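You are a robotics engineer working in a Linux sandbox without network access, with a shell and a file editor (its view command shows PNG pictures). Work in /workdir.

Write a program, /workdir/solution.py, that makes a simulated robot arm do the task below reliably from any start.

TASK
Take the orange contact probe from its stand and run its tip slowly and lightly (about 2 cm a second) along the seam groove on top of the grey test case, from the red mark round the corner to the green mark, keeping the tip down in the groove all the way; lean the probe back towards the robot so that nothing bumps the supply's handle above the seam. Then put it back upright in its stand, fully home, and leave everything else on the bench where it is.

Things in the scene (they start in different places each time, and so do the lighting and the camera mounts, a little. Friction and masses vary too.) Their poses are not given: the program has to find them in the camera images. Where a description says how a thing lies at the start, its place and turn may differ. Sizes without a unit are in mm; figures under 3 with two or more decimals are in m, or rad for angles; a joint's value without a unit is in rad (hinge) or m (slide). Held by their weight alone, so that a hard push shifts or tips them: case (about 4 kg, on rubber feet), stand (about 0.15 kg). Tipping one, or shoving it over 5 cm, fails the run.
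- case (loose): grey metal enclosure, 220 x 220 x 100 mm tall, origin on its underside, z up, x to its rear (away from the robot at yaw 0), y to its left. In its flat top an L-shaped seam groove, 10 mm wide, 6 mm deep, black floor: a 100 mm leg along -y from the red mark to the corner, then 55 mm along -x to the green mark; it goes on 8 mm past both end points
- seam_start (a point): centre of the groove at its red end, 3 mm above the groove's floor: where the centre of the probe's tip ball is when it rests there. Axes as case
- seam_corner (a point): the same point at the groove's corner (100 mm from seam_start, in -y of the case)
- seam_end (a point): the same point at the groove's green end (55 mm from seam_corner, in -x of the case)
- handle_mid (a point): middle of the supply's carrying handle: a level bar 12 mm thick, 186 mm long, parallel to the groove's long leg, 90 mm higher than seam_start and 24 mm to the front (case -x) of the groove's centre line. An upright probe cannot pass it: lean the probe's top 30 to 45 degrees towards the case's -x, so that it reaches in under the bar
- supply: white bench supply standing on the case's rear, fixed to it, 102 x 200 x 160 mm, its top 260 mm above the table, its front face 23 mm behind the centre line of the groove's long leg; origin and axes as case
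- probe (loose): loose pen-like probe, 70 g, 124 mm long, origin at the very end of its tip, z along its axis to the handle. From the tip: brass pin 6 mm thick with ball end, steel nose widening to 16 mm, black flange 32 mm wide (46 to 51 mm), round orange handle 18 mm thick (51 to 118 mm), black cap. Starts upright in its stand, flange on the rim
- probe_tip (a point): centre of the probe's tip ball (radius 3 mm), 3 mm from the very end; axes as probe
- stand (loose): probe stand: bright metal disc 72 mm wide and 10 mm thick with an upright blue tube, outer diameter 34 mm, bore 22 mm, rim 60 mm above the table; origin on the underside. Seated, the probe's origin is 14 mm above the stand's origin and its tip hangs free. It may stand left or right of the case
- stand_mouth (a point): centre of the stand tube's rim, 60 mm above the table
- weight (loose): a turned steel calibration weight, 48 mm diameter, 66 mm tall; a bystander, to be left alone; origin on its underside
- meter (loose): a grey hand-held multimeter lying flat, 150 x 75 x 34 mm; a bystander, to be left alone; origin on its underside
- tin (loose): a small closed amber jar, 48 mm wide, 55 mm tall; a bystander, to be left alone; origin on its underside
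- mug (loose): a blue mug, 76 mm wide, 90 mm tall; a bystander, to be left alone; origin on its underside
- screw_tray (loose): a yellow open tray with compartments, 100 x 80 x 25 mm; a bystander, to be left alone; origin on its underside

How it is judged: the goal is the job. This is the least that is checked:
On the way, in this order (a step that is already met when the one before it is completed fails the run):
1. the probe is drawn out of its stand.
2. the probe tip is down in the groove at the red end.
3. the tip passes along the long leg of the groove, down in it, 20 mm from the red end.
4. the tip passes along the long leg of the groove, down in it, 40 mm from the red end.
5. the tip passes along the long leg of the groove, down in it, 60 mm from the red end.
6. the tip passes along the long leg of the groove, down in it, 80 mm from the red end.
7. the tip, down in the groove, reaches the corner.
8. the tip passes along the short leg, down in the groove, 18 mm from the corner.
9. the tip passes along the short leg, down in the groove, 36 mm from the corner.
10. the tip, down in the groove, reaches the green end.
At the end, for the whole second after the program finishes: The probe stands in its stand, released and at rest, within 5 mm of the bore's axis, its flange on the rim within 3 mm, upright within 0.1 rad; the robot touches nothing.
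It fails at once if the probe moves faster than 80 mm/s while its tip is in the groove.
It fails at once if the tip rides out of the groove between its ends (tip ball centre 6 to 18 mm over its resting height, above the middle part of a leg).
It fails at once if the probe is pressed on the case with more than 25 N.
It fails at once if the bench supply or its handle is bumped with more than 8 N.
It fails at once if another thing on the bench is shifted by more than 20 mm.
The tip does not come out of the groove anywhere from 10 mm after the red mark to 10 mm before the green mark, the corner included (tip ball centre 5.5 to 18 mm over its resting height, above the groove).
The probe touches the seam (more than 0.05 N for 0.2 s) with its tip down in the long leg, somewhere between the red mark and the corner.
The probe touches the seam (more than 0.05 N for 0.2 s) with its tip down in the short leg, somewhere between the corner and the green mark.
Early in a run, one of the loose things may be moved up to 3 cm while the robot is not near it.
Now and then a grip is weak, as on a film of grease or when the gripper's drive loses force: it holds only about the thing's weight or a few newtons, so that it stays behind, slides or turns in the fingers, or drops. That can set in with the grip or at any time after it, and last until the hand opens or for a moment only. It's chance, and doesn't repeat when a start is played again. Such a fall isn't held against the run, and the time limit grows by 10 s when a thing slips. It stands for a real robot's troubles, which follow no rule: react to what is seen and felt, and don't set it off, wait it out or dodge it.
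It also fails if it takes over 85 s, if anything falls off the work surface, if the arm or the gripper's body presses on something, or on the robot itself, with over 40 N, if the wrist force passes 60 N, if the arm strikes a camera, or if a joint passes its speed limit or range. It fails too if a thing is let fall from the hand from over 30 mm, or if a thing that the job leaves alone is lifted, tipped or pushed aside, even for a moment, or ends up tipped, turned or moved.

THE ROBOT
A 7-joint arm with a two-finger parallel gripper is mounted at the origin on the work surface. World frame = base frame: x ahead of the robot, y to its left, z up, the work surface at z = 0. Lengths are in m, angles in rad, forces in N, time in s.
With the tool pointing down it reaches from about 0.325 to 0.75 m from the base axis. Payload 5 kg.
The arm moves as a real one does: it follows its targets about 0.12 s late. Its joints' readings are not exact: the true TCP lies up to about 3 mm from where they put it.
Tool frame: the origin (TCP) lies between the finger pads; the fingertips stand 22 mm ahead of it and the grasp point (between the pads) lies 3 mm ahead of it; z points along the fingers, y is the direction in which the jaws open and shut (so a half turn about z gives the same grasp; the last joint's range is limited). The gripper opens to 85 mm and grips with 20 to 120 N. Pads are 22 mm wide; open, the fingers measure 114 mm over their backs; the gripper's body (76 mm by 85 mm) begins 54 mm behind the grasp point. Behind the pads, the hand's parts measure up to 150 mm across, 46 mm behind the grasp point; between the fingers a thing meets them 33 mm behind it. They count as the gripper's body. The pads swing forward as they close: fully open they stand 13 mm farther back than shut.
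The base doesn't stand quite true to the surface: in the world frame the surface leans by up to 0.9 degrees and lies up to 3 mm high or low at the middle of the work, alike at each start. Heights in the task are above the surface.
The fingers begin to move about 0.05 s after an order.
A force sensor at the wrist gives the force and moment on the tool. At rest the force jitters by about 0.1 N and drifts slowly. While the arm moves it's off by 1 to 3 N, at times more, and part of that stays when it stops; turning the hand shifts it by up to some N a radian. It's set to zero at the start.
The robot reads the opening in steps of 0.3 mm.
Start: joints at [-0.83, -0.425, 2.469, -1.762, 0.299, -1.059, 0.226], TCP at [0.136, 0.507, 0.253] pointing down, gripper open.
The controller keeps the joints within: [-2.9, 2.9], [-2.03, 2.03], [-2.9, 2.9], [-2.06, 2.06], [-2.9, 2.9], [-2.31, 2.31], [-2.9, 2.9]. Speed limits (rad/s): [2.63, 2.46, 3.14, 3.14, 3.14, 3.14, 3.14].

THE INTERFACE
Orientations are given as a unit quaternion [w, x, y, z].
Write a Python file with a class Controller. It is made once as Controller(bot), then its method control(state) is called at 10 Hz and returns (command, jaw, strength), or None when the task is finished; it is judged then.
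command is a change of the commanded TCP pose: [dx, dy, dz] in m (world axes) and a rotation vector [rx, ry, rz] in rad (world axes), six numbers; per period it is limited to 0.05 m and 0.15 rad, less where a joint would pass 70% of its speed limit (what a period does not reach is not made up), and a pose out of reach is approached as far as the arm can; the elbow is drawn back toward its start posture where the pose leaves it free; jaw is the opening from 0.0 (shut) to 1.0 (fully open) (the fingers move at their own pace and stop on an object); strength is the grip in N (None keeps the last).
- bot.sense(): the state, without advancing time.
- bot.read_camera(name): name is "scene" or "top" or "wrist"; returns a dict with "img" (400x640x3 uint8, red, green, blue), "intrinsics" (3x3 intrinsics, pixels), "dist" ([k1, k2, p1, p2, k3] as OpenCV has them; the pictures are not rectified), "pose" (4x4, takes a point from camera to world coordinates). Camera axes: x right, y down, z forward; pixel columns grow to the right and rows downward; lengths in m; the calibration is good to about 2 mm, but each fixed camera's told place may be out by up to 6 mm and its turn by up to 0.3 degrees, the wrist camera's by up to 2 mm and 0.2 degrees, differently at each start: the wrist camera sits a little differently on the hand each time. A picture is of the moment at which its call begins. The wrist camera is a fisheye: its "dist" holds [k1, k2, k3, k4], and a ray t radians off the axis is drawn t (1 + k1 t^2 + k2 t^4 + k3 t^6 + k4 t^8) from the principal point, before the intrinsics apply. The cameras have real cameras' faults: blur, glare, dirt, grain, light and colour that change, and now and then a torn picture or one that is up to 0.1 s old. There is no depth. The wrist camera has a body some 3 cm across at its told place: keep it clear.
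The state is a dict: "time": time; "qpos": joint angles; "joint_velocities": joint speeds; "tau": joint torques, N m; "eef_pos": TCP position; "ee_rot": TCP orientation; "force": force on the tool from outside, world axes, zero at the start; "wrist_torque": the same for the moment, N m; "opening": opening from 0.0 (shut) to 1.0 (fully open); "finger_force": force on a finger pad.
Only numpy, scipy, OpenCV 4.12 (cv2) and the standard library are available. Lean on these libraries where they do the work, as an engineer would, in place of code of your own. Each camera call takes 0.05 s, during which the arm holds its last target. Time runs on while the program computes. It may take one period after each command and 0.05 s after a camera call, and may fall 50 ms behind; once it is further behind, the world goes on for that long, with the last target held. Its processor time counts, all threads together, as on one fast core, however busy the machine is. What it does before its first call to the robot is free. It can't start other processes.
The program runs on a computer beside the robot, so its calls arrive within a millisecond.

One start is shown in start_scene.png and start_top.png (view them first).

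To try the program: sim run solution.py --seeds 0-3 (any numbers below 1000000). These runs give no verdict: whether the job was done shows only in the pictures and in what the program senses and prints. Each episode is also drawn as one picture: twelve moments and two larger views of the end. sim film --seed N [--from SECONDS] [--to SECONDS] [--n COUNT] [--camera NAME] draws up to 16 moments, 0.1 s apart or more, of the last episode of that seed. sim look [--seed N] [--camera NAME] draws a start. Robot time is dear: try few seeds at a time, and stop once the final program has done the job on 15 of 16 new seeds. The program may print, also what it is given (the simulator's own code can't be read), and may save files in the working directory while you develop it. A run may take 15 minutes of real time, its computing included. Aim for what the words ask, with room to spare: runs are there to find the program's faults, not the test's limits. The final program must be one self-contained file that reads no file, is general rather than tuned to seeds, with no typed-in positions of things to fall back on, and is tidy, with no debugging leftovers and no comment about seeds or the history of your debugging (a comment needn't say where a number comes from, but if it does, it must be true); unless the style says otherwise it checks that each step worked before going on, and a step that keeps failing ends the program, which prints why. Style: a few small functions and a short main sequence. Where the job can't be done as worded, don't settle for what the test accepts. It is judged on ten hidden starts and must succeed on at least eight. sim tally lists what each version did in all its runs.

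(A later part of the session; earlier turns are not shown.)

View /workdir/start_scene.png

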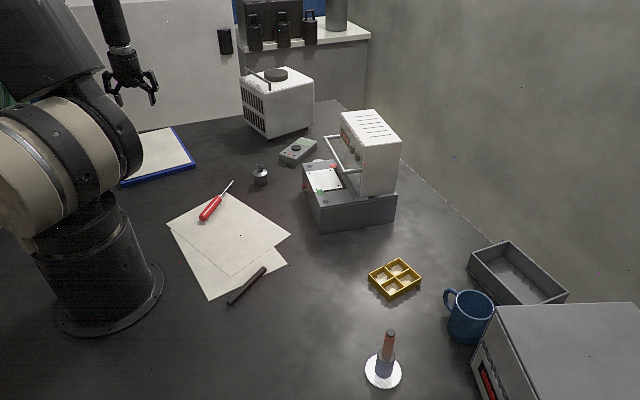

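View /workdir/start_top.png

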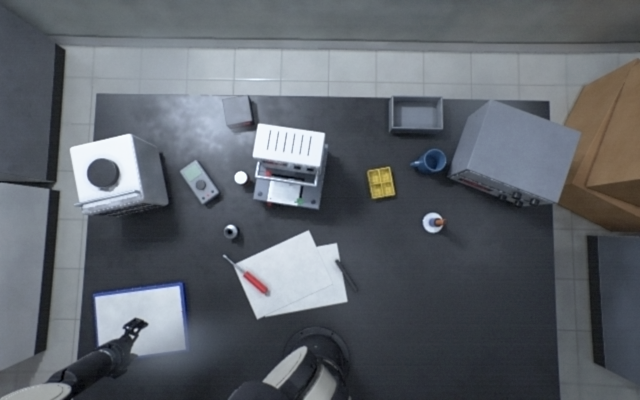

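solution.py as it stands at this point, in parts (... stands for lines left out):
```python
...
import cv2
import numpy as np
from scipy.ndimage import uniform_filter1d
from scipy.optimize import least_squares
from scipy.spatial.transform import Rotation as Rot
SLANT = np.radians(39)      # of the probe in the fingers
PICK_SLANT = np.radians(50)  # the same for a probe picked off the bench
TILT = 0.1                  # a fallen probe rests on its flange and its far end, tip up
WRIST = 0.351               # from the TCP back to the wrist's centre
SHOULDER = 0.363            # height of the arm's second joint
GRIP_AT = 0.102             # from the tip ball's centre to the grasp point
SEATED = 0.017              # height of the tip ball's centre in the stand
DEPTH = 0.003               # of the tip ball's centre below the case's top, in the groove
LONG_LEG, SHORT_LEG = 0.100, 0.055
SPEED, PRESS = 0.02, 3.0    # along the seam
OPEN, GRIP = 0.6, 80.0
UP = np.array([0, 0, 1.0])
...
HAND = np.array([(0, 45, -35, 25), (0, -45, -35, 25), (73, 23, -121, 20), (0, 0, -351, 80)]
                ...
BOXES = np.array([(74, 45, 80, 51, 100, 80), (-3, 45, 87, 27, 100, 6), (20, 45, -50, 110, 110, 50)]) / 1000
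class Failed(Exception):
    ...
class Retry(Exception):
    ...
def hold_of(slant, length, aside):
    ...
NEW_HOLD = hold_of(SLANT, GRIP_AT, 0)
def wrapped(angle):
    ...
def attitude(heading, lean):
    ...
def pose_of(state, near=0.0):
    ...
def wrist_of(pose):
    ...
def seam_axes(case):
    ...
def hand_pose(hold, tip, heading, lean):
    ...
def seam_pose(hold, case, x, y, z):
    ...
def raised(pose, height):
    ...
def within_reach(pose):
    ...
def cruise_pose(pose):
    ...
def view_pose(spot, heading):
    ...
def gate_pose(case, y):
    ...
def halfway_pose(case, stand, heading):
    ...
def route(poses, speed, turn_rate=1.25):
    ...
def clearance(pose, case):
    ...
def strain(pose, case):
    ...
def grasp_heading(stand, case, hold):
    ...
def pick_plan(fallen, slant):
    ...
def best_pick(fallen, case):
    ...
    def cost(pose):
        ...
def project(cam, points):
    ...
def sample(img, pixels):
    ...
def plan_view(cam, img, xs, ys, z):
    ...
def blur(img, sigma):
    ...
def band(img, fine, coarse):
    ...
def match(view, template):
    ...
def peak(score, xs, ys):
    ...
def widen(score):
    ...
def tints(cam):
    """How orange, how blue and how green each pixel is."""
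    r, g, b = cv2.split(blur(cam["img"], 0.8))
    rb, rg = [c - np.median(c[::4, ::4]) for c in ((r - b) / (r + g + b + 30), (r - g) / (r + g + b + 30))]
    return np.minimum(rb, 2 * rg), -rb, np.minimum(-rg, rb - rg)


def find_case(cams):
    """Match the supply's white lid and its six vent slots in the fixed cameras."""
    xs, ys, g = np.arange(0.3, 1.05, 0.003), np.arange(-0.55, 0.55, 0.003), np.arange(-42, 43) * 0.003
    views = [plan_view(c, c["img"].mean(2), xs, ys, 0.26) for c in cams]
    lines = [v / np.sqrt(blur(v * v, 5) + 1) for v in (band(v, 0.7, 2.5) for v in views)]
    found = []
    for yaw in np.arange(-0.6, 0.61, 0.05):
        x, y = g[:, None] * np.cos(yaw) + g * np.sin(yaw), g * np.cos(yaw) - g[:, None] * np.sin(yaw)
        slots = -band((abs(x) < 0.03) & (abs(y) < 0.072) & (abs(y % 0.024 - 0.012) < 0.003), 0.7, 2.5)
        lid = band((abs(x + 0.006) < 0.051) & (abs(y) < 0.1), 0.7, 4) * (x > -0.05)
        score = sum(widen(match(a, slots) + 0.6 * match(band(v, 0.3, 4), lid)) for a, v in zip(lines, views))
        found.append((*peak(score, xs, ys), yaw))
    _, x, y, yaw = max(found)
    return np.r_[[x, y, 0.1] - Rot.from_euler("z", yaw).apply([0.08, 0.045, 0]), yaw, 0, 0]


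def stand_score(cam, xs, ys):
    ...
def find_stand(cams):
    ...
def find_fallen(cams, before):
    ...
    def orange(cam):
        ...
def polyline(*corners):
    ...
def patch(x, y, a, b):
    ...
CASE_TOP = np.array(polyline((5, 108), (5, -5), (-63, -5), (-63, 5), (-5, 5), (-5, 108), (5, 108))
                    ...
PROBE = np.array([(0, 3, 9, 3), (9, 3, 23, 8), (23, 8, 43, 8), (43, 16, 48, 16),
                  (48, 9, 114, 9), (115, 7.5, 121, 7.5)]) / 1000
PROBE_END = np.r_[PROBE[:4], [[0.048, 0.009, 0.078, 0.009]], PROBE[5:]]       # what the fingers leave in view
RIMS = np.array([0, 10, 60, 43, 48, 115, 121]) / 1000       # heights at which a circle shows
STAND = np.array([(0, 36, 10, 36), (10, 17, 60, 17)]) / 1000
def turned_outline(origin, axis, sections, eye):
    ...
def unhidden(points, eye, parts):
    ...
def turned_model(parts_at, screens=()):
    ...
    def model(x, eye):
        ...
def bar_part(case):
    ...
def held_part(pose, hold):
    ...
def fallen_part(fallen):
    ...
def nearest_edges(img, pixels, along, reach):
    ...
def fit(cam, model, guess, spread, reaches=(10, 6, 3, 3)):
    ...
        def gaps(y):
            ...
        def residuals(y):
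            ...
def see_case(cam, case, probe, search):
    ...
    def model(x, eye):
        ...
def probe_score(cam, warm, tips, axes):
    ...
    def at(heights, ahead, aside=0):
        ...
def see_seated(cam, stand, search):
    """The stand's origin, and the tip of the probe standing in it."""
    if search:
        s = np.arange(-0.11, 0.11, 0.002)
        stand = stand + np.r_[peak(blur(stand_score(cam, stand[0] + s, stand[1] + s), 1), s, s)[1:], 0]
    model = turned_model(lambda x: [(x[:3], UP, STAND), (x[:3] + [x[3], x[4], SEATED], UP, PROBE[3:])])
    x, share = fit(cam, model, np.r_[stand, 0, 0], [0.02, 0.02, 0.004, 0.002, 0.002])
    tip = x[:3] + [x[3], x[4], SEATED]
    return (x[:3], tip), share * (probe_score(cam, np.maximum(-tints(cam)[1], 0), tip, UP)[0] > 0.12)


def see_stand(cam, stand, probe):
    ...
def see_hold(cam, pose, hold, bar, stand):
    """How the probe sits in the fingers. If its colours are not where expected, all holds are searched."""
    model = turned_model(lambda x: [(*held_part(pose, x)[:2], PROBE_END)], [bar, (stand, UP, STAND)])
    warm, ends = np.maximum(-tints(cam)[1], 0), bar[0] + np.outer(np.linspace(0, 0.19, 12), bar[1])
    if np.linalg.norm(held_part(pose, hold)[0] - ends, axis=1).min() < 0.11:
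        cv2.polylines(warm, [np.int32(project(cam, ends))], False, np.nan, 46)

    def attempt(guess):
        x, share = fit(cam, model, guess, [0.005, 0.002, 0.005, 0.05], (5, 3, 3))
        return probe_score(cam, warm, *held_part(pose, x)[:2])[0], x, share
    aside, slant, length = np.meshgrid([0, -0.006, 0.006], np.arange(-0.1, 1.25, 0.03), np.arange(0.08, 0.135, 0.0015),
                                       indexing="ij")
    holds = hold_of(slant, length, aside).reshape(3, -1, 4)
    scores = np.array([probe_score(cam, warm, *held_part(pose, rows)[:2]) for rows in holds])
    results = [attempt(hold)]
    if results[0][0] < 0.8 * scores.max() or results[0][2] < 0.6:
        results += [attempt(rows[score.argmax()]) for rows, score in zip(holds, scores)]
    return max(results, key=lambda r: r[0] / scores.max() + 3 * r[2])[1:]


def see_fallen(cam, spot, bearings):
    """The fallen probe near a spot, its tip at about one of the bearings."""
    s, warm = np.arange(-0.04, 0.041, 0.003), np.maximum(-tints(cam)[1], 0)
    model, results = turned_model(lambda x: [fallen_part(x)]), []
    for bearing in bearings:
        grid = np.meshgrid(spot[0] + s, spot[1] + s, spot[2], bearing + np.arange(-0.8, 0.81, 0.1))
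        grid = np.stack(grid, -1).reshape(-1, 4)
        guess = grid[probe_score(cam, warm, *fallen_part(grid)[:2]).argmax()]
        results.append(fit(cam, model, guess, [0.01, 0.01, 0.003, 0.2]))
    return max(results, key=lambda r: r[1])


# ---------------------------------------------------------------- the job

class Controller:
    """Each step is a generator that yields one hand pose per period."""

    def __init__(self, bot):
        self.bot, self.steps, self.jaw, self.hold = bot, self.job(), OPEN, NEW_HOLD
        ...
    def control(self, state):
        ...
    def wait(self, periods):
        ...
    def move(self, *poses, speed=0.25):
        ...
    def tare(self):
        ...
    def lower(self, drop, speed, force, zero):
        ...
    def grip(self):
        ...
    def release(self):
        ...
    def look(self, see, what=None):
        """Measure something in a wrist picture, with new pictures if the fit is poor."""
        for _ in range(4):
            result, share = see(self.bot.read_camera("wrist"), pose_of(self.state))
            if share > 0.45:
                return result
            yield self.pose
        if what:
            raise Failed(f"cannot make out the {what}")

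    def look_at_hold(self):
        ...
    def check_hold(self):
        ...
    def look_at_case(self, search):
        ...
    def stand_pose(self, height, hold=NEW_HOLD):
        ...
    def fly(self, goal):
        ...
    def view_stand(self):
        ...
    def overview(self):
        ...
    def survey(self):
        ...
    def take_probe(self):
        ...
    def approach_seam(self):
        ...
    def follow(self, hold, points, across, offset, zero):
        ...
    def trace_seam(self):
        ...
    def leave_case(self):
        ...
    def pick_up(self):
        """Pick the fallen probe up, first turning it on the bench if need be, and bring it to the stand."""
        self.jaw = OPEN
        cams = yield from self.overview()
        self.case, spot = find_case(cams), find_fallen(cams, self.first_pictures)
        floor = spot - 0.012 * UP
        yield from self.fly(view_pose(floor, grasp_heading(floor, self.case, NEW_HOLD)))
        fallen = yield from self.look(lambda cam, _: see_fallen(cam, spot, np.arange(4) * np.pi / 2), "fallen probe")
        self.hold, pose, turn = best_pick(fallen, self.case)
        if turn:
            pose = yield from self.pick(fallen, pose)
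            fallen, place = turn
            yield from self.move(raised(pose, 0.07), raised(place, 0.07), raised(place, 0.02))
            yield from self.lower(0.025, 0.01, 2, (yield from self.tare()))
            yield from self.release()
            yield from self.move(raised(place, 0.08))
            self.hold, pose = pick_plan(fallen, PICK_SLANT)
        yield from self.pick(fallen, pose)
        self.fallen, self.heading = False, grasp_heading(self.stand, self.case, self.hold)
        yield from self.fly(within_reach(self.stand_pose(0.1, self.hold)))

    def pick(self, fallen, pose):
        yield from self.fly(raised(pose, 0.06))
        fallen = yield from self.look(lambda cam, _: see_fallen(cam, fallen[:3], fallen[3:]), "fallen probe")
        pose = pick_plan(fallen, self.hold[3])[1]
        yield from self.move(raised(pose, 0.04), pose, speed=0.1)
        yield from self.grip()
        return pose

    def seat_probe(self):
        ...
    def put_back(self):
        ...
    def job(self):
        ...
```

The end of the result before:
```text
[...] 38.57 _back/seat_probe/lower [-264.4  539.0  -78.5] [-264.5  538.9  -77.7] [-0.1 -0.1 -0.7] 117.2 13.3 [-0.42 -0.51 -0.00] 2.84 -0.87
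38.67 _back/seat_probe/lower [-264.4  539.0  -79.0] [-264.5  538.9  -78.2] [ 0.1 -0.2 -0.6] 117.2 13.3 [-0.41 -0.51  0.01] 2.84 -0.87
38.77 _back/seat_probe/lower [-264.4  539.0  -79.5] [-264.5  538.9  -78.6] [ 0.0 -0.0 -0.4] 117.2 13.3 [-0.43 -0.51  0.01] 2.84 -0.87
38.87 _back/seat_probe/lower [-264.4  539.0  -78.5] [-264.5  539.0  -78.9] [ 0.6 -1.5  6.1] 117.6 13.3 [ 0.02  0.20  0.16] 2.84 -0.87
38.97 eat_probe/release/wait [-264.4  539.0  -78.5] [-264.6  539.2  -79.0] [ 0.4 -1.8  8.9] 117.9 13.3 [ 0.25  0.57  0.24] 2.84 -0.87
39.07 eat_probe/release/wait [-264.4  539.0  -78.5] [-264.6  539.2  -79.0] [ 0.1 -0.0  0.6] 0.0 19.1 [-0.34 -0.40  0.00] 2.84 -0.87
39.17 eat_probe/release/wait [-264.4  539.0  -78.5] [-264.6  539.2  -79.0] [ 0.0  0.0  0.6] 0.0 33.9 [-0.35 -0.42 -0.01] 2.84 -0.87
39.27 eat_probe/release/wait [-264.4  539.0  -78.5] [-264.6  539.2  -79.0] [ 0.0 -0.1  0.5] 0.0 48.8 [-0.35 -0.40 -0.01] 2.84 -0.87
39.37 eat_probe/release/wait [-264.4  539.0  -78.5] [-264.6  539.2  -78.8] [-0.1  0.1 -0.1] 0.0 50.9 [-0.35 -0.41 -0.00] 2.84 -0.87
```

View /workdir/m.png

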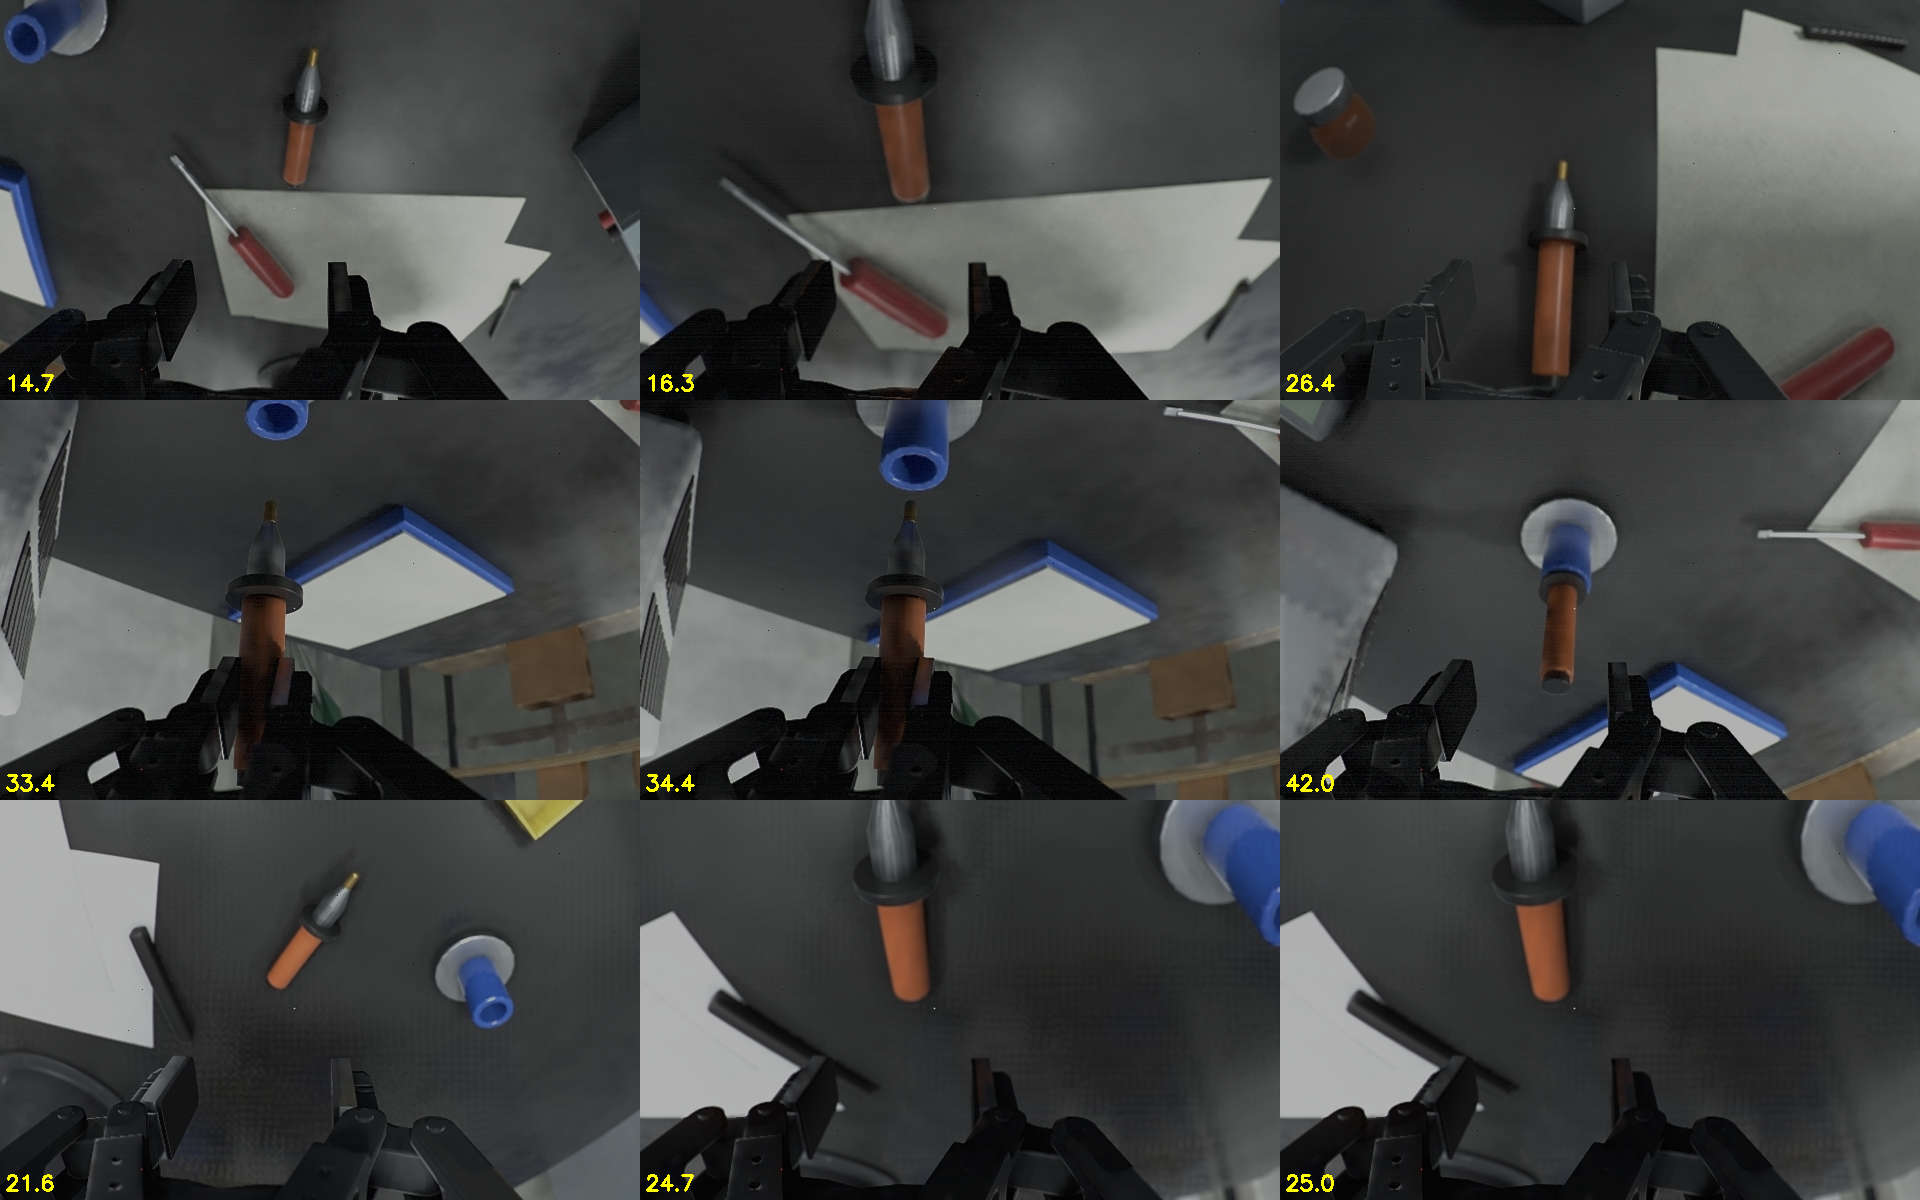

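```bash
cd /workdir; python3 - <<'E'
exec(open('ed.py').read())
between("def see_fallen","# ---------------------------------------------------------------- the job",'''def see_fallen(cam, guess):
    return fit(cam, turned_model(lambda x: [fallen_part(x)]), guess, [0.01, 0.01, 0.003, 0.2], (16, 10, 6, 3))


def search_fallen(cam, spot):
    """The fallen probe near a spot, lying any way round."""
    s, warm, results = np.arange(-0.04, 0.041, 0.003), warmth(cam), []
    for bearings in np.arange(0, 6.35, 0.1).reshape(4, -1):
        grid = np.stack(np.meshgrid(spot[0] + s, spot[1] + s, spot[2], bearings), -1).reshape(-1, 4)
        results.append(see_fallen(cam, grid[probe_score(cam, warm, *fallen_part(grid)[:2]).argmax()]))
    return max(results, key=lambda r: r[1])


''')
rep("see_fallen(cam, spot, np.arange(4) * np.pi / 2)","search_fallen(cam, spot)")
rep("see_fallen(cam, fallen[:3], fallen[3:])","see_fallen(cam, fallen)")
s=s.replace("np.maximum(-tints(cam)[1], 0)","warmth(cam)")
rep('''def find_case(''','''def warmth(cam):
    return np.maximum(-tints(cam)[1], 0)


def find_case(''')
save()
E
python3 - <<'E'
import pickle
from solution import *
np.set_printoptions(precision=4,suppress=True)
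log,p=pickle.load(open('d/x105.pk','rb'));f,q=search_fallen(p[-5][2],np.array([.398,-.18,.012]));print(f,q,see_fallen(p[-1][2],f))
log,p=pickle.load(open('d/x11.pk','rb'));a,b=[min(p,key=lambda x:abs(x[1]['time']-t))[2] for t in(14.7,16.3)]
f,q=search_fallen(a,np.array([.44,.24,.012]));print(f,q,see_fallen(b,f))
for l in log:
    if np.linalg.norm(l[0]['force'])>9: print(l[0]['time'],l[2],l[0]['force'])
E
```

```text
[ 0.3898 -0.1899  0.0102 -0.0283] 0.7803030303030303 (array([ 0.3905, -0.1878,  0.0125, -0.0313]), np.float64(0.7545454545454545))
[0.411  0.2489 0.01   0.3561] 0.7384615384615385 (array([0.4126, 0.2511, 0.0142, 0.3588]), np.float64(0.8272727272727273))
5.75 take_probe/grip/wait [-0.5854 -2.7505 11.4535]
18.125 put_back/pick_up/pick/grip/wait [ 0.0523  0.9152 10.972 ]
18.225 put_back/pick_up/pick/grip/wait [ 0.3365  0.6931 11.13  ]
18.325 put_back/pick_up/pick/grip/wait [ 0.3878  0.6949 11.0136]
18.425 put_back/pick_up/move [ 0.2703  0.8981 11.1572]
22.825 put_back/pick_up/lower [-1.0219 -6.2757 31.7011]
22.925 put_back/pick_up/release/wait [-1.5958 -6.0297 39.1443]
38.9667 put_back/seat_probe/release/wait [-0.064  -1.8822  8.9463]
44.825 take_probe/grip/wait [-0.5126 -2.4274 11.9469]
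76.8333 put_back/seat_probe/release/wait [-0.197  -2.4177  9.4122]
```

```bash
cd /workdir; python3 - <<'E'
exec(open('ed.py').read())
rep('''            yield from self.move(raised(pose, 0.07), raised(place, 0.07), raised(place, 0.02))
            yield from self.lower(0.025, 0.01, 2, (yield from self.tare()))
''','''            yield from self.move(raised(pose, 0.07), raised(place, 0.07), raised(place, 0.03))
            yield from self.move(raised(place, pose[2] - place[2] + 0.004), speed=0.05)
''')
rep('''            result, share = see(self.bot.read_camera("wrist"), pose_of(self.state))''','''            pose = pose_of(self.bot.sense())
            result, share = see(self.bot.read_camera("wrist"), pose)''')
save()
E
cat solution.py
```

```text
"""Take the probe from its stand, trace the seam on the test case, and put it back.

The probe is gripped at a slant, so the hand can stay upright while the probe leans in
under the supply's handle, and the wrist camera sees the tip and the groove together.

A hand pose is [x, y, z, heading, lean]: the TCP, the bearing of the camera's side of the
hand, and how far the fingers point that way. The seam frame has the case's axes and its
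origin on the case's top, over the groove's corner.
"""
import cv2
import numpy as np
from scipy.ndimage import uniform_filter1d
from scipy.optimize import least_squares
from scipy.spatial.transform import Rotation as Rot

SLANT = np.radians(39)      # of the probe in the fingers
PICK_SLANT = np.radians(50)  # the same for a probe picked off the bench
TILT = 0.1                  # a fallen probe rests on its flange and its far end, tip up
WRIST = 0.351               # from the TCP back to the wrist's centre
SHOULDER = 0.363            # height of the arm's second joint
GRIP_AT = 0.102             # from the tip ball's centre to the grasp point
SEATED = 0.017              # height of the tip ball's centre in the stand
DEPTH = 0.003               # of the tip ball's centre below the case's top, in the groove
LONG_LEG, SHORT_LEG = 0.100, 0.055
SPEED, PRESS = 0.02, 3.0    # along the seam
OPEN, GRIP = 0.6, 80.0
UP = np.array([0, 0, 1.0])
# Balls (x, y, z, radius) round the hand in the tool frame; boxes (centre, half size) in the seam frame.
HAND = np.array([(0, 45, -35, 25), (0, -45, -35, 25), (73, 23, -121, 20), (0, 0, -351, 80)]
                + [(0, 0, z, 45) for z in range(-280, -70, 30)]) / 1000
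BOXES = np.array([(74, 45, 80, 51, 100, 80), (-3, 45, 87, 27, 100, 6), (20, 45, -50, 110, 110, 50)]) / 1000


class Failed(Exception):
    """A step that cannot be done."""


class Retry(Exception):
    """The probe slipped or a step missed: put the probe back and take it afresh."""


# ---------------------------------------------------------------- geometry

def hold_of(slant, length, aside):
    """A hold is the tip's [x, y, z] in the tool frame and the probe's slant in the fingers."""
    sin, cos = np.sin(slant), np.cos(slant)
    return np.stack([length * sin + aside * cos, 0 * slant, length * cos - aside * sin + 0.003, slant], -1)


NEW_HOLD = hold_of(SLANT, GRIP_AT, 0)


def wrapped(angle):
    return (angle + np.pi) % (2 * np.pi) - np.pi


def attitude(heading, lean):
    return Rot.from_euler("ZYX", [heading, -lean, np.pi])


def pose_of(state, near=0.0):
    """The measured hand pose, with its heading taken near a given one."""
    m = Rot.from_quat(state["ee_rot"], scalar_first=True).as_matrix()
    return np.r_[state["eef_pos"], near + wrapped(np.arctan2(m[0, 1], -m[1, 1]) - near), np.arctan2(m[2, 0], -m[2, 2])]


def wrist_of(pose):
    return pose[:3] - attitude(*pose[3:]).apply([0, 0, WRIST])


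def seam_axes(case):
    """A case is [x, y, z, yaw, roll, pitch] of its seam frame."""
    return Rot.from_euler("ZXY", case[3:])


def hand_pose(hold, tip, heading, lean):
    """The hand pose that gives the probe a tip position and a lean."""
    lean = lean - hold[3]
    return np.r_[tip - attitude(heading, lean).apply(hold[:3]), heading, lean]


def seam_pose(hold, case, x, y, z):
    """Tip at a point of the seam frame, the probe leaning 36 degrees, or less if the elbow needs it."""
    tip = case[:3] + seam_axes(case).apply([x, y, z])
    leans = np.radians([36, np.interp(x, [-SHORT_LEG, 0], [23, 31])])
    reach = [np.linalg.norm(wrist_of(hand_pose(hold, tip, case[3], lean))[:2]) for lean in leans]
    return hand_pose(hold, tip, case[3], np.interp(0.495, reach, leans))


def raised(pose, height):
    return pose + [0, 0, height, 0, 0]


def within_reach(pose):
    """A pose in free air, with the hand stood up as far as needed not to overstretch the arm."""
    poses = [pose * [1, 1, 1, 1, share] for share in np.linspace(1, 0, 21)]
    return next((p for p in poses if np.linalg.norm(wrist_of(p) - SHOULDER * UP) < 0.78), poses[-1])


def cruise_pose(pose):
    """Hand upright, high over everything on the bench, at about the bearing of a pose."""
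    bearing = max(np.arctan2(pose[1], pose[0]), -0.45)
    return np.array([0.52 * np.cos(bearing), 0.52 * np.sin(bearing), 0.35, np.clip(pose[3], -1.5, 2.5), 0])


def view_pose(spot, heading):
    """For a look at something on the bench."""
    pose = hand_pose(NEW_HOLD, spot + 0.087 * UP, heading, 0)
    return within_reach(pose + [0.06 * np.cos(heading), 0.06 * np.sin(heading), 0, 0, 0.21])


def gate_pose(case, y):
    """In front of the bar, with the tip above its level."""
    return seam_pose(NEW_HOLD, case, -0.055, y, 0.115)


def halfway_pose(case, stand, heading):
    """Between stand and case, off the supply's front corner and within easy reach."""
    tip = case[:3] + seam_axes(case).apply([-0.05, 0.045 + 0.15 * np.sign(stand[1] - case[1]), 0.13])
    pose = hand_pose(NEW_HOLD, tip, (heading + case[3]) / 2, 0.3)
    wrist = wrist_of(pose)[:2]
    pose[:2] += wrist * (np.clip(1, 0.53 / np.hypot(*wrist), 0.64 / np.hypot(*wrist)) - 1)
    return pose


def route(poses, speed, turn_rate=1.25):
    """One pose per period through the given ones, on arcs round the base, corners rounded."""
    p = np.array(poses)
    p[:, 0], p[:, 1] = np.hypot(p[:, 0], p[:, 1]), np.arctan2(p[:, 1], p[:, 0])
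    d = np.diff(p, axis=0) * [1, 0.55, 1, 1, 1]
    spans = np.maximum(np.linalg.norm(d[:, :3], axis=1) / speed, np.linalg.norm(d[:, 3:], axis=1) / turn_rate)
    knots = np.r_[0, np.cumsum(spans)]
    times = np.arange(-0.1, knots[-1] + 0.3, 0.1)
    p = uniform_filter1d([np.interp(times, knots, c) for c in p.T], 5, mode="nearest").T
    p[:, 0], p[:, 1] = p[:, 0] * np.cos(p[:, 1]), p[:, 0] * np.sin(p[:, 1])
    return p


def clearance(pose, case):
    """From the hand, camera and forearm, taken as balls, to the supply, its handle and the case."""
    p = seam_axes(case).inv().apply(pose[:3] + attitude(*pose[3:]).apply(HAND[:, :3]) - case[:3])
    gaps = np.maximum(abs(p[:, None] - BOXES[:, :3]) - BOXES[:, 3:], 0)
    return np.min(np.linalg.norm(gaps, axis=2) - HAND[:, 3:])


def strain(pose, case):
    """How far a low pose is from being within the joints' ranges and clear of the case."""
    x, y, _ = wrist_of(pose)
    reach, twist = np.hypot(x, y), abs(pose[3] - np.arctan2(y, x) - 0.4)
    excess = [0.53 - reach, reach - 0.775, -0.25 - y, y - 0.45, 0.06 - clearance(pose, case), reach - 0.72, twist - 2.6]
    return np.maximum(excess, 0) @ [4, 4, 2, 1, 1, 0.2, 1]


def grasp_heading(stand, case, hold):
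    """Which way to slant the hand at the stand."""
    return min(np.arange(-1.5, 2.9, 0.05),
               key=lambda h: strain(hand_pose(hold, stand + SEATED * UP, h, 0), case) + 0.004 * abs(h - 0.5))


def pick_plan(fallen, slant):
    """The hold and the hand pose for a fallen probe, with the fingertips just clear of the bench."""
    tip, axis, _ = fallen_part(fallen)
    lean = np.pi / 2 + TILT - slant
    hold = hold_of(slant, 0.09, 0.008 - 0.019 * np.cos(lean) - 0.011 * abs(np.sin(lean)))
    middle = np.arctan2(tip[1], tip[0]) + 0.4
    return hold, hand_pose(hold, tip, middle + wrapped(fallen[3] - middle), np.pi / 2 + TILT)


def best_pick(fallen, case):
    """A slanted pick that suits the stand, or failing that a pick and a place to lay the probe for one."""
    def cost(pose):
        room = min(clearance(raised(pose, height), case) for height in (0, 0.06, 0.12, 0.18))
        return strain(pose, case) if room > 0.015 else np.inf
    hold, pose = pick_plan(fallen, PICK_SLANT)
    plans = [(cost(pose), hold, pose, None)]
    turns = [np.r_[fallen[:3], bearing] for bearing in np.arange(0, 2 * np.pi, 0.25)]
    turns = sorted(turns, key=lambda turned: cost(pick_plan(turned, PICK_SLANT)[1]))[:8]
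    for slant in np.radians([96, 80, 112, 128]):
        hold, pose = pick_plan(fallen, slant)
        for turned in turns:
            place = pick_plan(turned, slant)[1]
            worst = max(map(cost, (pose, place, pick_plan(turned, PICK_SLANT)[1])))
            plans.append((worst + 0.06 + 0.005 * abs(place[3] - pose[3]), hold, pose, (turned, place)))
    worst, *plan = min(plans, key=lambda plan: plan[0])
    if worst > 0.45:
        raise Failed("the fallen probe lies where the hand cannot safely get at it")
    return plan


# ---------------------------------------------------------------- finding things roughly

def project(cam, points):
    c = (points - cam["pose"][:3, 3]) @ cam["pose"][:3, :3]
    xy = c[..., :2] / np.maximum(c[..., 2:], 1e-3)
    r, k = np.linalg.norm(xy, axis=-1, keepdims=True) + 1e-9, cam["dist"]
    if len(k) == 4:
        t = np.arctan(r)
        scale = t * np.polyval([*k[::-1], 1], t * t) / r
    else:
        scale = np.polyval([k[4], k[1], k[0], 1], r * r)
    return xy * scale * np.diag(cam["intrinsics"])[:2] + cam["intrinsics"][:2, 2]


def sample(img, pixels):
    return cv2.remap(img, pixels.astype("f4"), None, cv2.INTER_LINEAR, borderMode=cv2.BORDER_REPLICATE)


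def plan_view(cam, img, xs, ys, z):
    """The picture laid onto a level grid."""
    return sample(img, project(cam, np.stack(np.broadcast_arrays(xs[:, None], ys, z), -1)))


def blur(img, sigma):
    return cv2.GaussianBlur(img.astype("f4"), (0, 0), sigma)


def band(img, fine, coarse):
    return blur(img, fine) - blur(img, coarse)


def match(view, template):
    return np.pad(cv2.matchTemplate(view, template, cv2.TM_CCOEFF_NORMED), len(template) // 2)


def peak(score, xs, ys):
    _, best, _, (j, i) = cv2.minMaxLoc(score)
    return best, xs[i], ys[j]


def widen(score):
    """Tolerate the cameras' small disagreement."""
    return blur(cv2.dilate(score, np.ones((3, 3))), 1)


def tints(cam):
    """How orange, how blue and how green each pixel is."""
    r, g, b = cv2.split(blur(cam["img"], 0.8))
    rb, rg = [c - np.median(c[::4, ::4]) for c in ((r - b) / (r + g + b + 30), (r - g) / (r + g + b + 30))]
    return np.minimum(rb, 2 * rg), -rb, np.minimum(-rg, rb - rg)


def warmth(cam):
    return np.maximum(-tints(cam)[1], 0)


def find_case(cams):
    """Match the supply's white lid and its six vent slots in the fixed cameras."""
    xs, ys, g = np.arange(0.3, 1.05, 0.003), np.arange(-0.55, 0.55, 0.003), np.arange(-42, 43) * 0.003
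    views = [plan_view(c, c["img"].mean(2), xs, ys, 0.26) for c in cams]
    lines = [v / np.sqrt(blur(v * v, 5) + 1) for v in (band(v, 0.7, 2.5) for v in views)]
    found = []
    for yaw in np.arange(-0.6, 0.61, 0.05):
        x, y = g[:, None] * np.cos(yaw) + g * np.sin(yaw), g * np.cos(yaw) - g[:, None] * np.sin(yaw)
        slots = -band((abs(x) < 0.03) & (abs(y) < 0.072) & (abs(y % 0.024 - 0.012) < 0.003), 0.7, 2.5)
        lid = band((abs(x + 0.006) < 0.051) & (abs(y) < 0.1), 0.7, 4) * (x > -0.05)
        score = sum(widen(match(a, slots) + 0.6 * match(band(v, 0.3, 4), lid)) for a, v in zip(lines, views))
        found.append((*peak(score, xs, ys), yaw))
    _, x, y, yaw = max(found)
    return np.r_[[x, y, 0.1] - Rot.from_euler("z", yaw).apply([0.08, 0.045, 0]), yaw, 0, 0]


def stand_score(cam, xs, ys):
    """A bright disc under a blue tube under an orange handle."""
    step = xs[1] - xs[0]
    g = np.arange(-round(0.048 / step), round(0.048 / step) + 1) * step
    r = np.hypot(g[:, None], g)
    disc = match(plan_view(cam, blur(cam["img"].mean(2), 0.6), xs, ys, 0.01), blur((r < 0.036) - 0.6 * (r < 0.015), 0.7))
    orange, blue = [np.clip(10 * (t - cv2.blur(t, (41, 41))), 0, 1) for t in tints(cam)[:2]]
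    orange = np.mean([plan_view(cam, orange, xs, ys, z) for z in (0.08, 0.1, 0.12)], 0)
    blue = np.mean([plan_view(cam, blue, xs, ys, z) for z in (0.025, 0.04)], 0)
    return np.maximum(disc, 0) + np.sqrt(orange * (blue + 0.1))


def find_stand(cams):
    xs, ys = np.arange(0.1, 0.85, 0.004), np.arange(-0.7, 0.7, 0.004)
    return np.r_[peak(sum(widen(stand_score(c, xs, ys)) for c in cams), xs, ys)[1:], 0]


def find_fallen(cams, before):
    """Where orange has newly appeared: on the bench, or at the level of the case's top."""
    def orange(cam):
        r, g, b = cv2.split(blur(cam["img"], 1))
        return np.minimum(r - g, 2 * (g - b)) / (r + g + b + 30)
    fresh = [np.clip(band(orange(c) - cv2.dilate(orange(b), np.ones((5, 5))), 0.5, 15), 0, 0.1) for c, b in zip(cams, before)]
    xs, ys = np.arange(0.15, 0.85, 0.004), np.arange(-0.7, 0.7, 0.004)
    found = [(*peak(sum(blur(plan_view(c, f, xs, ys, z), 2.5) for c, f in zip(cams, fresh)), xs, ys), z)
             for z in (0.012, 0.112)]
    return np.array(max(found)[1:])


# ---------------------------------------------------------------- fitting outlines

def polyline(*corners):
    """Points and directions along a line in the case's top."""
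    pairs = [(np.r_[a, 0.0], np.r_[np.subtract(b, a), 0.0]) for a, b in zip(corners, corners[1:])]
    return [(a + d * s / np.linalg.norm(d), d / np.linalg.norm(d))
            for a, d in pairs for s in np.arange(2, np.linalg.norm(d) - 1, 3)]


def patch(x, y, a, b):
    return polyline((x - a, y - b), (x + a, y - b), (x + a, y + b), (x - a, y + b), (x - a, y - b))


# The groove's rim, the red and green marks and the edge of the case's top.
CASE_TOP = np.array(polyline((5, 108), (5, -5), (-63, -5), (-63, 5), (-5, 5), (-5, 108), (5, 108))
                    + patch(0, 120, 11, 8) + patch(-74, 0, 8, 11)
                    + polyline((0, 155), (-90, 155), (-90, -65), (0, -65))[::2]) / 1000
# Turned parts, as sections (height, radius, height, radius); the probe's from its ball's centre.
PROBE = np.array([(0, 3, 9, 3), (9, 3, 23, 8), (23, 8, 43, 8), (43, 16, 48, 16),
                  (48, 9, 114, 9), (115, 7.5, 121, 7.5)]) / 1000
PROBE_END = np.r_[PROBE[:4], [[0.048, 0.009, 0.078, 0.009]], PROBE[5:]]       # what the fingers leave in view
RIMS = np.array([0, 10, 60, 43, 48, 115, 121]) / 1000       # heights at which a circle shows
STAND = np.array([(0, 36, 10, 36), (10, 17, 60, 17)]) / 1000


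def turned_outline(origin, axis, sections, eye):
    """Points and directions on the sides and circles of a turned part."""
    side = np.cross(axis, eye - origin)
    side /= np.linalg.norm(side)
    front = np.cross(side, axis)
    points, along = [], []
    for h0, r0, h1, r1 in sections:
        f = np.linspace(0.1, 0.9, int((h1 - h0) / 0.003))[:, None]
        r = r0 + f * (r1 - r0)
        c = np.minimum(r / ((eye - origin) @ front), 1)
        for s in (side, -side):
            points.append(origin + axis * (h0 + f * (h1 - h0)) + r * (s * np.sqrt(1 - c * c) + c * front))
            along.append(0 * f + axis + s * (r1 - r0) / (h1 - h0))
        arcs = [(h, r0, front, 2 * np.pi, int(r0 * 1600)) for h in (h0, h1) if h in RIMS]
        if r1 < 0.004:      # the ball
            arcs = [(0, r0, np.cross(eye - origin, side) / -np.linalg.norm(eye - origin), np.pi, 12)]
        for h, r, across, angle, count in arcs:
            a = np.linspace(0, angle, count, endpoint=False)[:, None]
            points.append(origin + axis * h + r * (np.cos(a) * side + np.sin(a) * across))
< truncated lines 335-473 >
...ay([probe_score(cam, warm, *held_part(pose, rows)[:2]) for rows in holds])
    results = [attempt(hold)]
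    if results[0][0] < 0.8 * scores.max() or results[0][2] < 0.6:
        results += [attempt(rows[score.argmax()]) for rows, score in zip(holds, scores)]
    return max(results, key=lambda r: r[0] / scores.max() + 3 * r[2])[1:]


def see_fallen(cam, guess):
    return fit(cam, turned_model(lambda x: [fallen_part(x)]), guess, [0.01, 0.01, 0.003, 0.2], (16, 10, 6, 3))


def search_fallen(cam, spot):
    """The fallen probe near a spot, lying any way round."""
    s, warm, results = np.arange(-0.04, 0.041, 0.003), warmth(cam), []
    for bearings in np.arange(0, 6.35, 0.1).reshape(4, -1):
        grid = np.stack(np.meshgrid(spot[0] + s, spot[1] + s, spot[2], bearings), -1).reshape(-1, 4)
        results.append(see_fallen(cam, grid[probe_score(cam, warm, *fallen_part(grid)[:2]).argmax()]))
    return max(results, key=lambda r: r[1])


# ---------------------------------------------------------------- the job

class Controller:
    """Each step is a generator that yields one hand pose per period."""

    def __init__(self, bot):
        self.bot, self.steps, self.jaw, self.hold = bot, self.job(), OPEN, NEW_HOLD
        self.state = self.pose = self.home = self.case = self.stand = self.heading = self.first_pictures = None
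        self.carrying = self.fallen = self.at_case = self.traced = False

    def control(self, state):
        self.state = state
        if self.pose is None:
            self.pose = self.home = pose_of(state)
        try:
            if self.carrying and state["opening"] < 0.08:
                self.carrying = False
                self.fallen = np.hypot(*(held_part(self.pose, self.hold)[0] - self.stand)[:2]) > 0.04
                goal = self.steps.throw(Retry("the probe left the fingers"))
            else:
                goal = next(self.steps)
        except StopIteration:
            return None
        except Failed as why:
            print("Stopped:", why)
            return None
        turn = attitude(*goal[3:]) * attitude(*self.pose[3:]).inv()
        command, self.pose = np.r_[goal[:3] - self.pose[:3], turn.as_rotvec()], goal
        weak = self.carrying and state["finger_force"] < GRIP / 2
        return command, self.jaw, 120.0 if weak else GRIP

    # ------------------------------------------------------------ moving and sensing

    def wait(self, periods):
        for _ in range(periods):
            yield self.pose

    def move(self, *poses, speed=0.25):
        """Go through the poses, and make up whatever the arm lost on the way."""
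        for _ in range(3):
            yield from route([self.pose, *poses], speed)
            yield from self.wait(3)
            actual = pose_of(self.state, self.pose[3])
            if np.linalg.norm((actual - self.pose) * [1, 1, 1, 0.2, 0.2]) < 0.004:
                return
            self.pose, poses = actual, poses[-1:]
        raise Failed("the arm cannot reach its pose")

    def tare(self):
        readings = []
        for _ in range(3):
            yield self.pose
            readings.append(self.state["force"])
        return np.mean(readings, 0)

    def lower(self, drop, speed, force, zero):
        """Go straight down until something is felt, and stop there; says whether it was."""
        for _ in range(round(drop / speed / 0.1)):
            yield raised(self.pose, -0.1 * speed)
            if self.state["force"][2] - zero[2] > force:
                yield raised(self.pose, 0.2 * speed)
                return True
        return False

    def grip(self):
        self.jaw = 0.0
        yield from self.wait(7)
        self.carrying = True

    def release(self):
        self.jaw, self.carrying = OPEN, False
        yield from self.wait(6)

    def look(self, see, what=None):
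        """Measure something in a wrist picture, with new pictures if the fit is poor."""
        for _ in range(4):
            pose = pose_of(self.bot.sense())
            result, share = see(self.bot.read_camera("wrist"), pose)
            if share > 0.45:
                return result
            yield self.pose
        if what:
            raise Failed(f"cannot make out the {what}")

    def look_at_hold(self):
        hold = yield from self.look(lambda cam, pose: see_hold(cam, pose, self.hold, bar_part(self.case), self.stand))
        if hold is None:
            raise Retry("cannot make out the probe in the fingers")
        self.hold = hold

    def check_hold(self):
        yield from self.look_at_hold()
        if np.linalg.norm(self.hold[:3] - NEW_HOLD[:3]) > 0.007 or abs(self.hold[3] - SLANT) > 0.06:
            raise Retry("the probe has shifted in the fingers")
        if self.state["finger_force"] < GRIP / 2:
            raise Retry("the grip is weak")

    def look_at_case(self, search):
        self.case = yield from self.look(
            lambda cam, pose: see_case(cam, self.case, held_part(pose, self.hold), search), "seam")

    def stand_pose(self, height, hold=NEW_HOLD):
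        """The probe upright, some height above its seat."""
        return hand_pose(hold, self.stand + (SEATED + height) * UP, self.heading, 0)

    def fly(self, goal):
        """To a pose anywhere: up, round the base and down, unless it is near by."""
        way = [goal]
        if np.hypot(*(goal - self.pose)[:2]) > 0.12 or abs(goal[3] - self.pose[3]) > 0.5:
            up, over = [within_reach(raised(p, max(0.26 - p[2], 0))) for p in (self.pose, goal)]
            high = min(up[1], over[1]) < self.case[1] + 0.25 or abs(up[4] - over[4]) > 0.8
            way = [up, cruise_pose(up), cruise_pose(over), over, goal] if high else [up, over, goal]
        yield from self.move(*way, speed=0.35)

    def view_stand(self):
        """Says whether the probe is in the stand."""
        yield from self.fly(view_pose(self.stand, self.heading))
        seen = yield from self.look(lambda cam, _: see_seated(cam, self.stand, True))
        if seen:
            self.stand = seen[0]
        return bool(seen)

    def overview(self):
        """Pictures from the fixed cameras, with the arm out of their way."""
        if self.pose is not self.home:
            yield from self.fly(self.home)
        return [self.bot.read_camera(name) for name in ("top", "scene")]

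    # ------------------------------------------------------------ the steps

    def survey(self):
        for _ in range(3):
            self.first_pictures = yield from self.overview()
            self.case, self.stand = find_case(self.first_pictures), find_stand(self.first_pictures)
            self.heading = grasp_heading(self.stand, self.case, NEW_HOLD)
            if (yield from self.view_stand()):
                return
        raise Failed("cannot find the probe in its stand")

    def take_probe(self):
        """Grip the probe, and check the grip while the nose is still in the bore."""
        yield from self.move(self.stand_pose(0.07), self.stand_pose(0.03), speed=0.15)
        for _ in range(3):
            self.stand, tip = yield from self.look(lambda cam, _: see_seated(cam, self.stand, False), "seated probe")
            self.hold, grasp = NEW_HOLD, hand_pose(NEW_HOLD, tip, self.heading, 0)
            yield from self.move(grasp, speed=0.1)
            yield from self.grip()
            try:
                yield from self.move(raised(grasp, 0.015), speed=0.05)
                yield from self.check_hold()
                return
            except Retry as why:
                print("Gripping again:", why)
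            yield from self.release()
            yield from self.move(self.stand_pose(0.03), speed=0.1)
        raise Failed("no firm grip on the probe")

    def approach_seam(self):
        yield from self.move(raised(self.pose, 0.06), speed=0.1)
        yield from self.check_hold()
        yield from self.move(within_reach(self.stand_pose(0.12)), halfway_pose(self.case, self.stand, self.heading),
                             gate_pose(self.case, 0.07))
        self.at_case = True
        yield from self.check_hold()
        yield from self.look_at_case(search=True)
        way = [(-0.06, LONG_LEG, 0.115), (-0.05, LONG_LEG, 0.035), (-0.008, LONG_LEG, 0.012)]
        yield from self.move(*[seam_pose(self.hold, self.case, *p) for p in way], speed=0.12)
        yield from self.check_hold()
        yield from self.look_at_case(search=False)

    def follow(self, hold, points, across, offset, zero):
        """Slide through points of the groove, pressing lightly and giving way to its walls.

        The offset from the camera's picture of the groove is updated in place. It sinks only
        so far, since beyond that it is the probe that is giving way in the fingers.
        """
        lowest = offset[2] - 0.003
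        for x, y in points:
            force = seam_axes(self.case).inv().apply(self.state["force"] - zero)
            if np.linalg.norm(force) > 15:
                raise Retry("the probe is caught in the seam")
            offset[2] = max(offset[2] + 0.00005 * (force[2] - PRESS), lowest)
            offset[across] = np.clip(offset[across] + 0.00008 * (force[across] - np.clip(force[across], -0.8, 0.8)),
                                     -0.003, 0.003)
            yield seam_pose(hold, self.case, *(offset + [x, y, -DEPTH]))

    def trace_seam(self):
        hold, step = self.hold, 0.1 * SPEED
        yield from self.move(seam_pose(hold, self.case, 0, LONG_LEG, 0.003), speed=0.04)
        zero = yield from self.tare()
        felt = yield from self.lower(0.014, 0.004, 1.5, zero)
        offset = UP * (self.pose[2] - seam_pose(hold, self.case, 0, LONG_LEG, -DEPTH)[2])
        if not felt or offset[2] > 0.002:
            raise Retry("the tip did not find the groove's floor")
        yield from self.follow(hold, [(0, LONG_LEG)] * 6, 0, offset, zero)
        yield from self.check_hold()
        long_leg = np.r_[np.arange(LONG_LEG, 0, -step), 0, 0]
        yield from self.follow(hold, [(0, y) for y in long_leg], 0, offset, zero)
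        short_leg = np.r_[np.arange(0, -SHORT_LEG, -step), [-SHORT_LEG] * 4]
        yield from self.follow(hold, [(x, 0) for x in short_leg], 1, offset, zero)
        yield from self.look_at_hold()
        tip = seam_axes(self.case).inv().apply(held_part(pose_of(self.state), self.hold)[0] - self.case[:3])
        rest = np.arange(0, tip[0] + SHORT_LEG, step)
        yield from self.follow(hold, [(-SHORT_LEG - s, 0) for s in rest], 1, offset, zero)
        yield from self.wait(2)
        self.traced = True

    def leave_case(self):
        x, y, z = seam_axes(self.case).inv().apply(held_part(self.pose, NEW_HOLD)[0] - self.case[:3])
        if z < 0.01:
            yield from self.move(raised(self.pose, 0.012), speed=0.04)
        way = [seam_pose(NEW_HOLD, self.case, -0.055, y, max(z, 0.04)), gate_pose(self.case, y)]
        if self.carrying:
            way += [halfway_pose(self.case, self.stand, self.heading), within_reach(self.stand_pose(0.12))]
        yield from self.move(*way, speed=0.2)
        self.at_case = False

    def pick_up(self):
        """Pick the fallen probe up, first turning it on the bench if need be, and bring it to the stand."""
        self.jaw = OPEN
        cams = yield from self.overview()
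        self.case, spot = find_case(cams), find_fallen(cams, self.first_pictures)
        floor = spot - 0.012 * UP
        yield from self.fly(view_pose(floor, grasp_heading(floor, self.case, NEW_HOLD)))
        fallen = yield from self.look(lambda cam, _: search_fallen(cam, spot), "fallen probe")
        self.hold, pose, turn = best_pick(fallen, self.case)
        if turn:
            pose = yield from self.pick(fallen, pose)
            fallen, place = turn
            yield from self.move(raised(pose, 0.07), raised(place, 0.07), raised(place, 0.03))
            yield from self.move(raised(place, pose[2] - place[2] + 0.004), speed=0.05)
            yield from self.release()
            yield from self.move(raised(place, 0.08))
            self.hold, pose = pick_plan(fallen, PICK_SLANT)
        yield from self.pick(fallen, pose)
        self.fallen, self.heading = False, grasp_heading(self.stand, self.case, self.hold)
        yield from self.fly(within_reach(self.stand_pose(0.1, self.hold)))

    def pick(self, fallen, pose):
        yield from self.fly(raised(pose, 0.06))
        fallen = yield from self.look(lambda cam, _: see_fallen(cam, fallen), "fallen probe")
        pose = pick_plan(fallen, self.hold[3])[1]
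        yield from self.move(raised(pose, 0.04), pose, speed=0.1)
        yield from self.grip()
        return pose

    def seat_probe(self):
        """Line the probe up over the bore, however it is held, and lower it until the flange lands."""
        for _ in range(4):
            yield from self.look_at_hold()
            over = self.stand_pose(0.065, self.hold)
            if np.linalg.norm((over - self.pose) * [1, 1, 1, 0.1, 0.1]) < 0.005:
                break
            yield from self.move(self.stand_pose(0.09, self.hold), self.stand_pose(0.065, self.hold), speed=0.15)
        self.stand = yield from self.look(
            lambda cam, pose: see_stand(cam, self.stand, held_part(pose, self.hold)), "stand")
        yield from self.move(self.stand_pose(0.055, self.hold), speed=0.05)
        zero = yield from self.tare()
        if not (yield from self.lower(0.047, 0.025, 3, zero)):
            yield from self.lower(0.014, 0.005, 1.5, zero)
        if self.pose[2] - self.stand_pose(0, self.hold)[2] > 0.02:
            yield from self.move(self.stand_pose(0.075, self.hold), speed=0.05)
            raise Retry("the tip missed the bore")
        yield from self.release()
        yield from self.move(raised(self.pose, 0.07), speed=0.12)

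    def put_back(self):
        for _ in range(4):
            try:
                if self.at_case:
                    yield from self.leave_case()
                if self.fallen:
                    yield from self.pick_up()
                if self.carrying:
                    yield from self.seat_probe()
                self.jaw = OPEN
                if (yield from self.view_stand()):
                    return
                self.fallen = True
            except Retry as why:
                print("Putting back again:", why)
        raise Failed("the probe will not go back into its stand")

    def job(self):
        yield from self.survey()
        for _ in range(3):
            try:
                yield from self.take_probe()
                yield from self.approach_seam()
                yield from self.trace_seam()
            except Retry as why:
                print("Starting over:", why)
            yield from self.put_back()
            if self.traced:
                print("Done: the seam is traced and the probe is back in its stand.")
                return
        raise Failed("the seam could not be traced")
```

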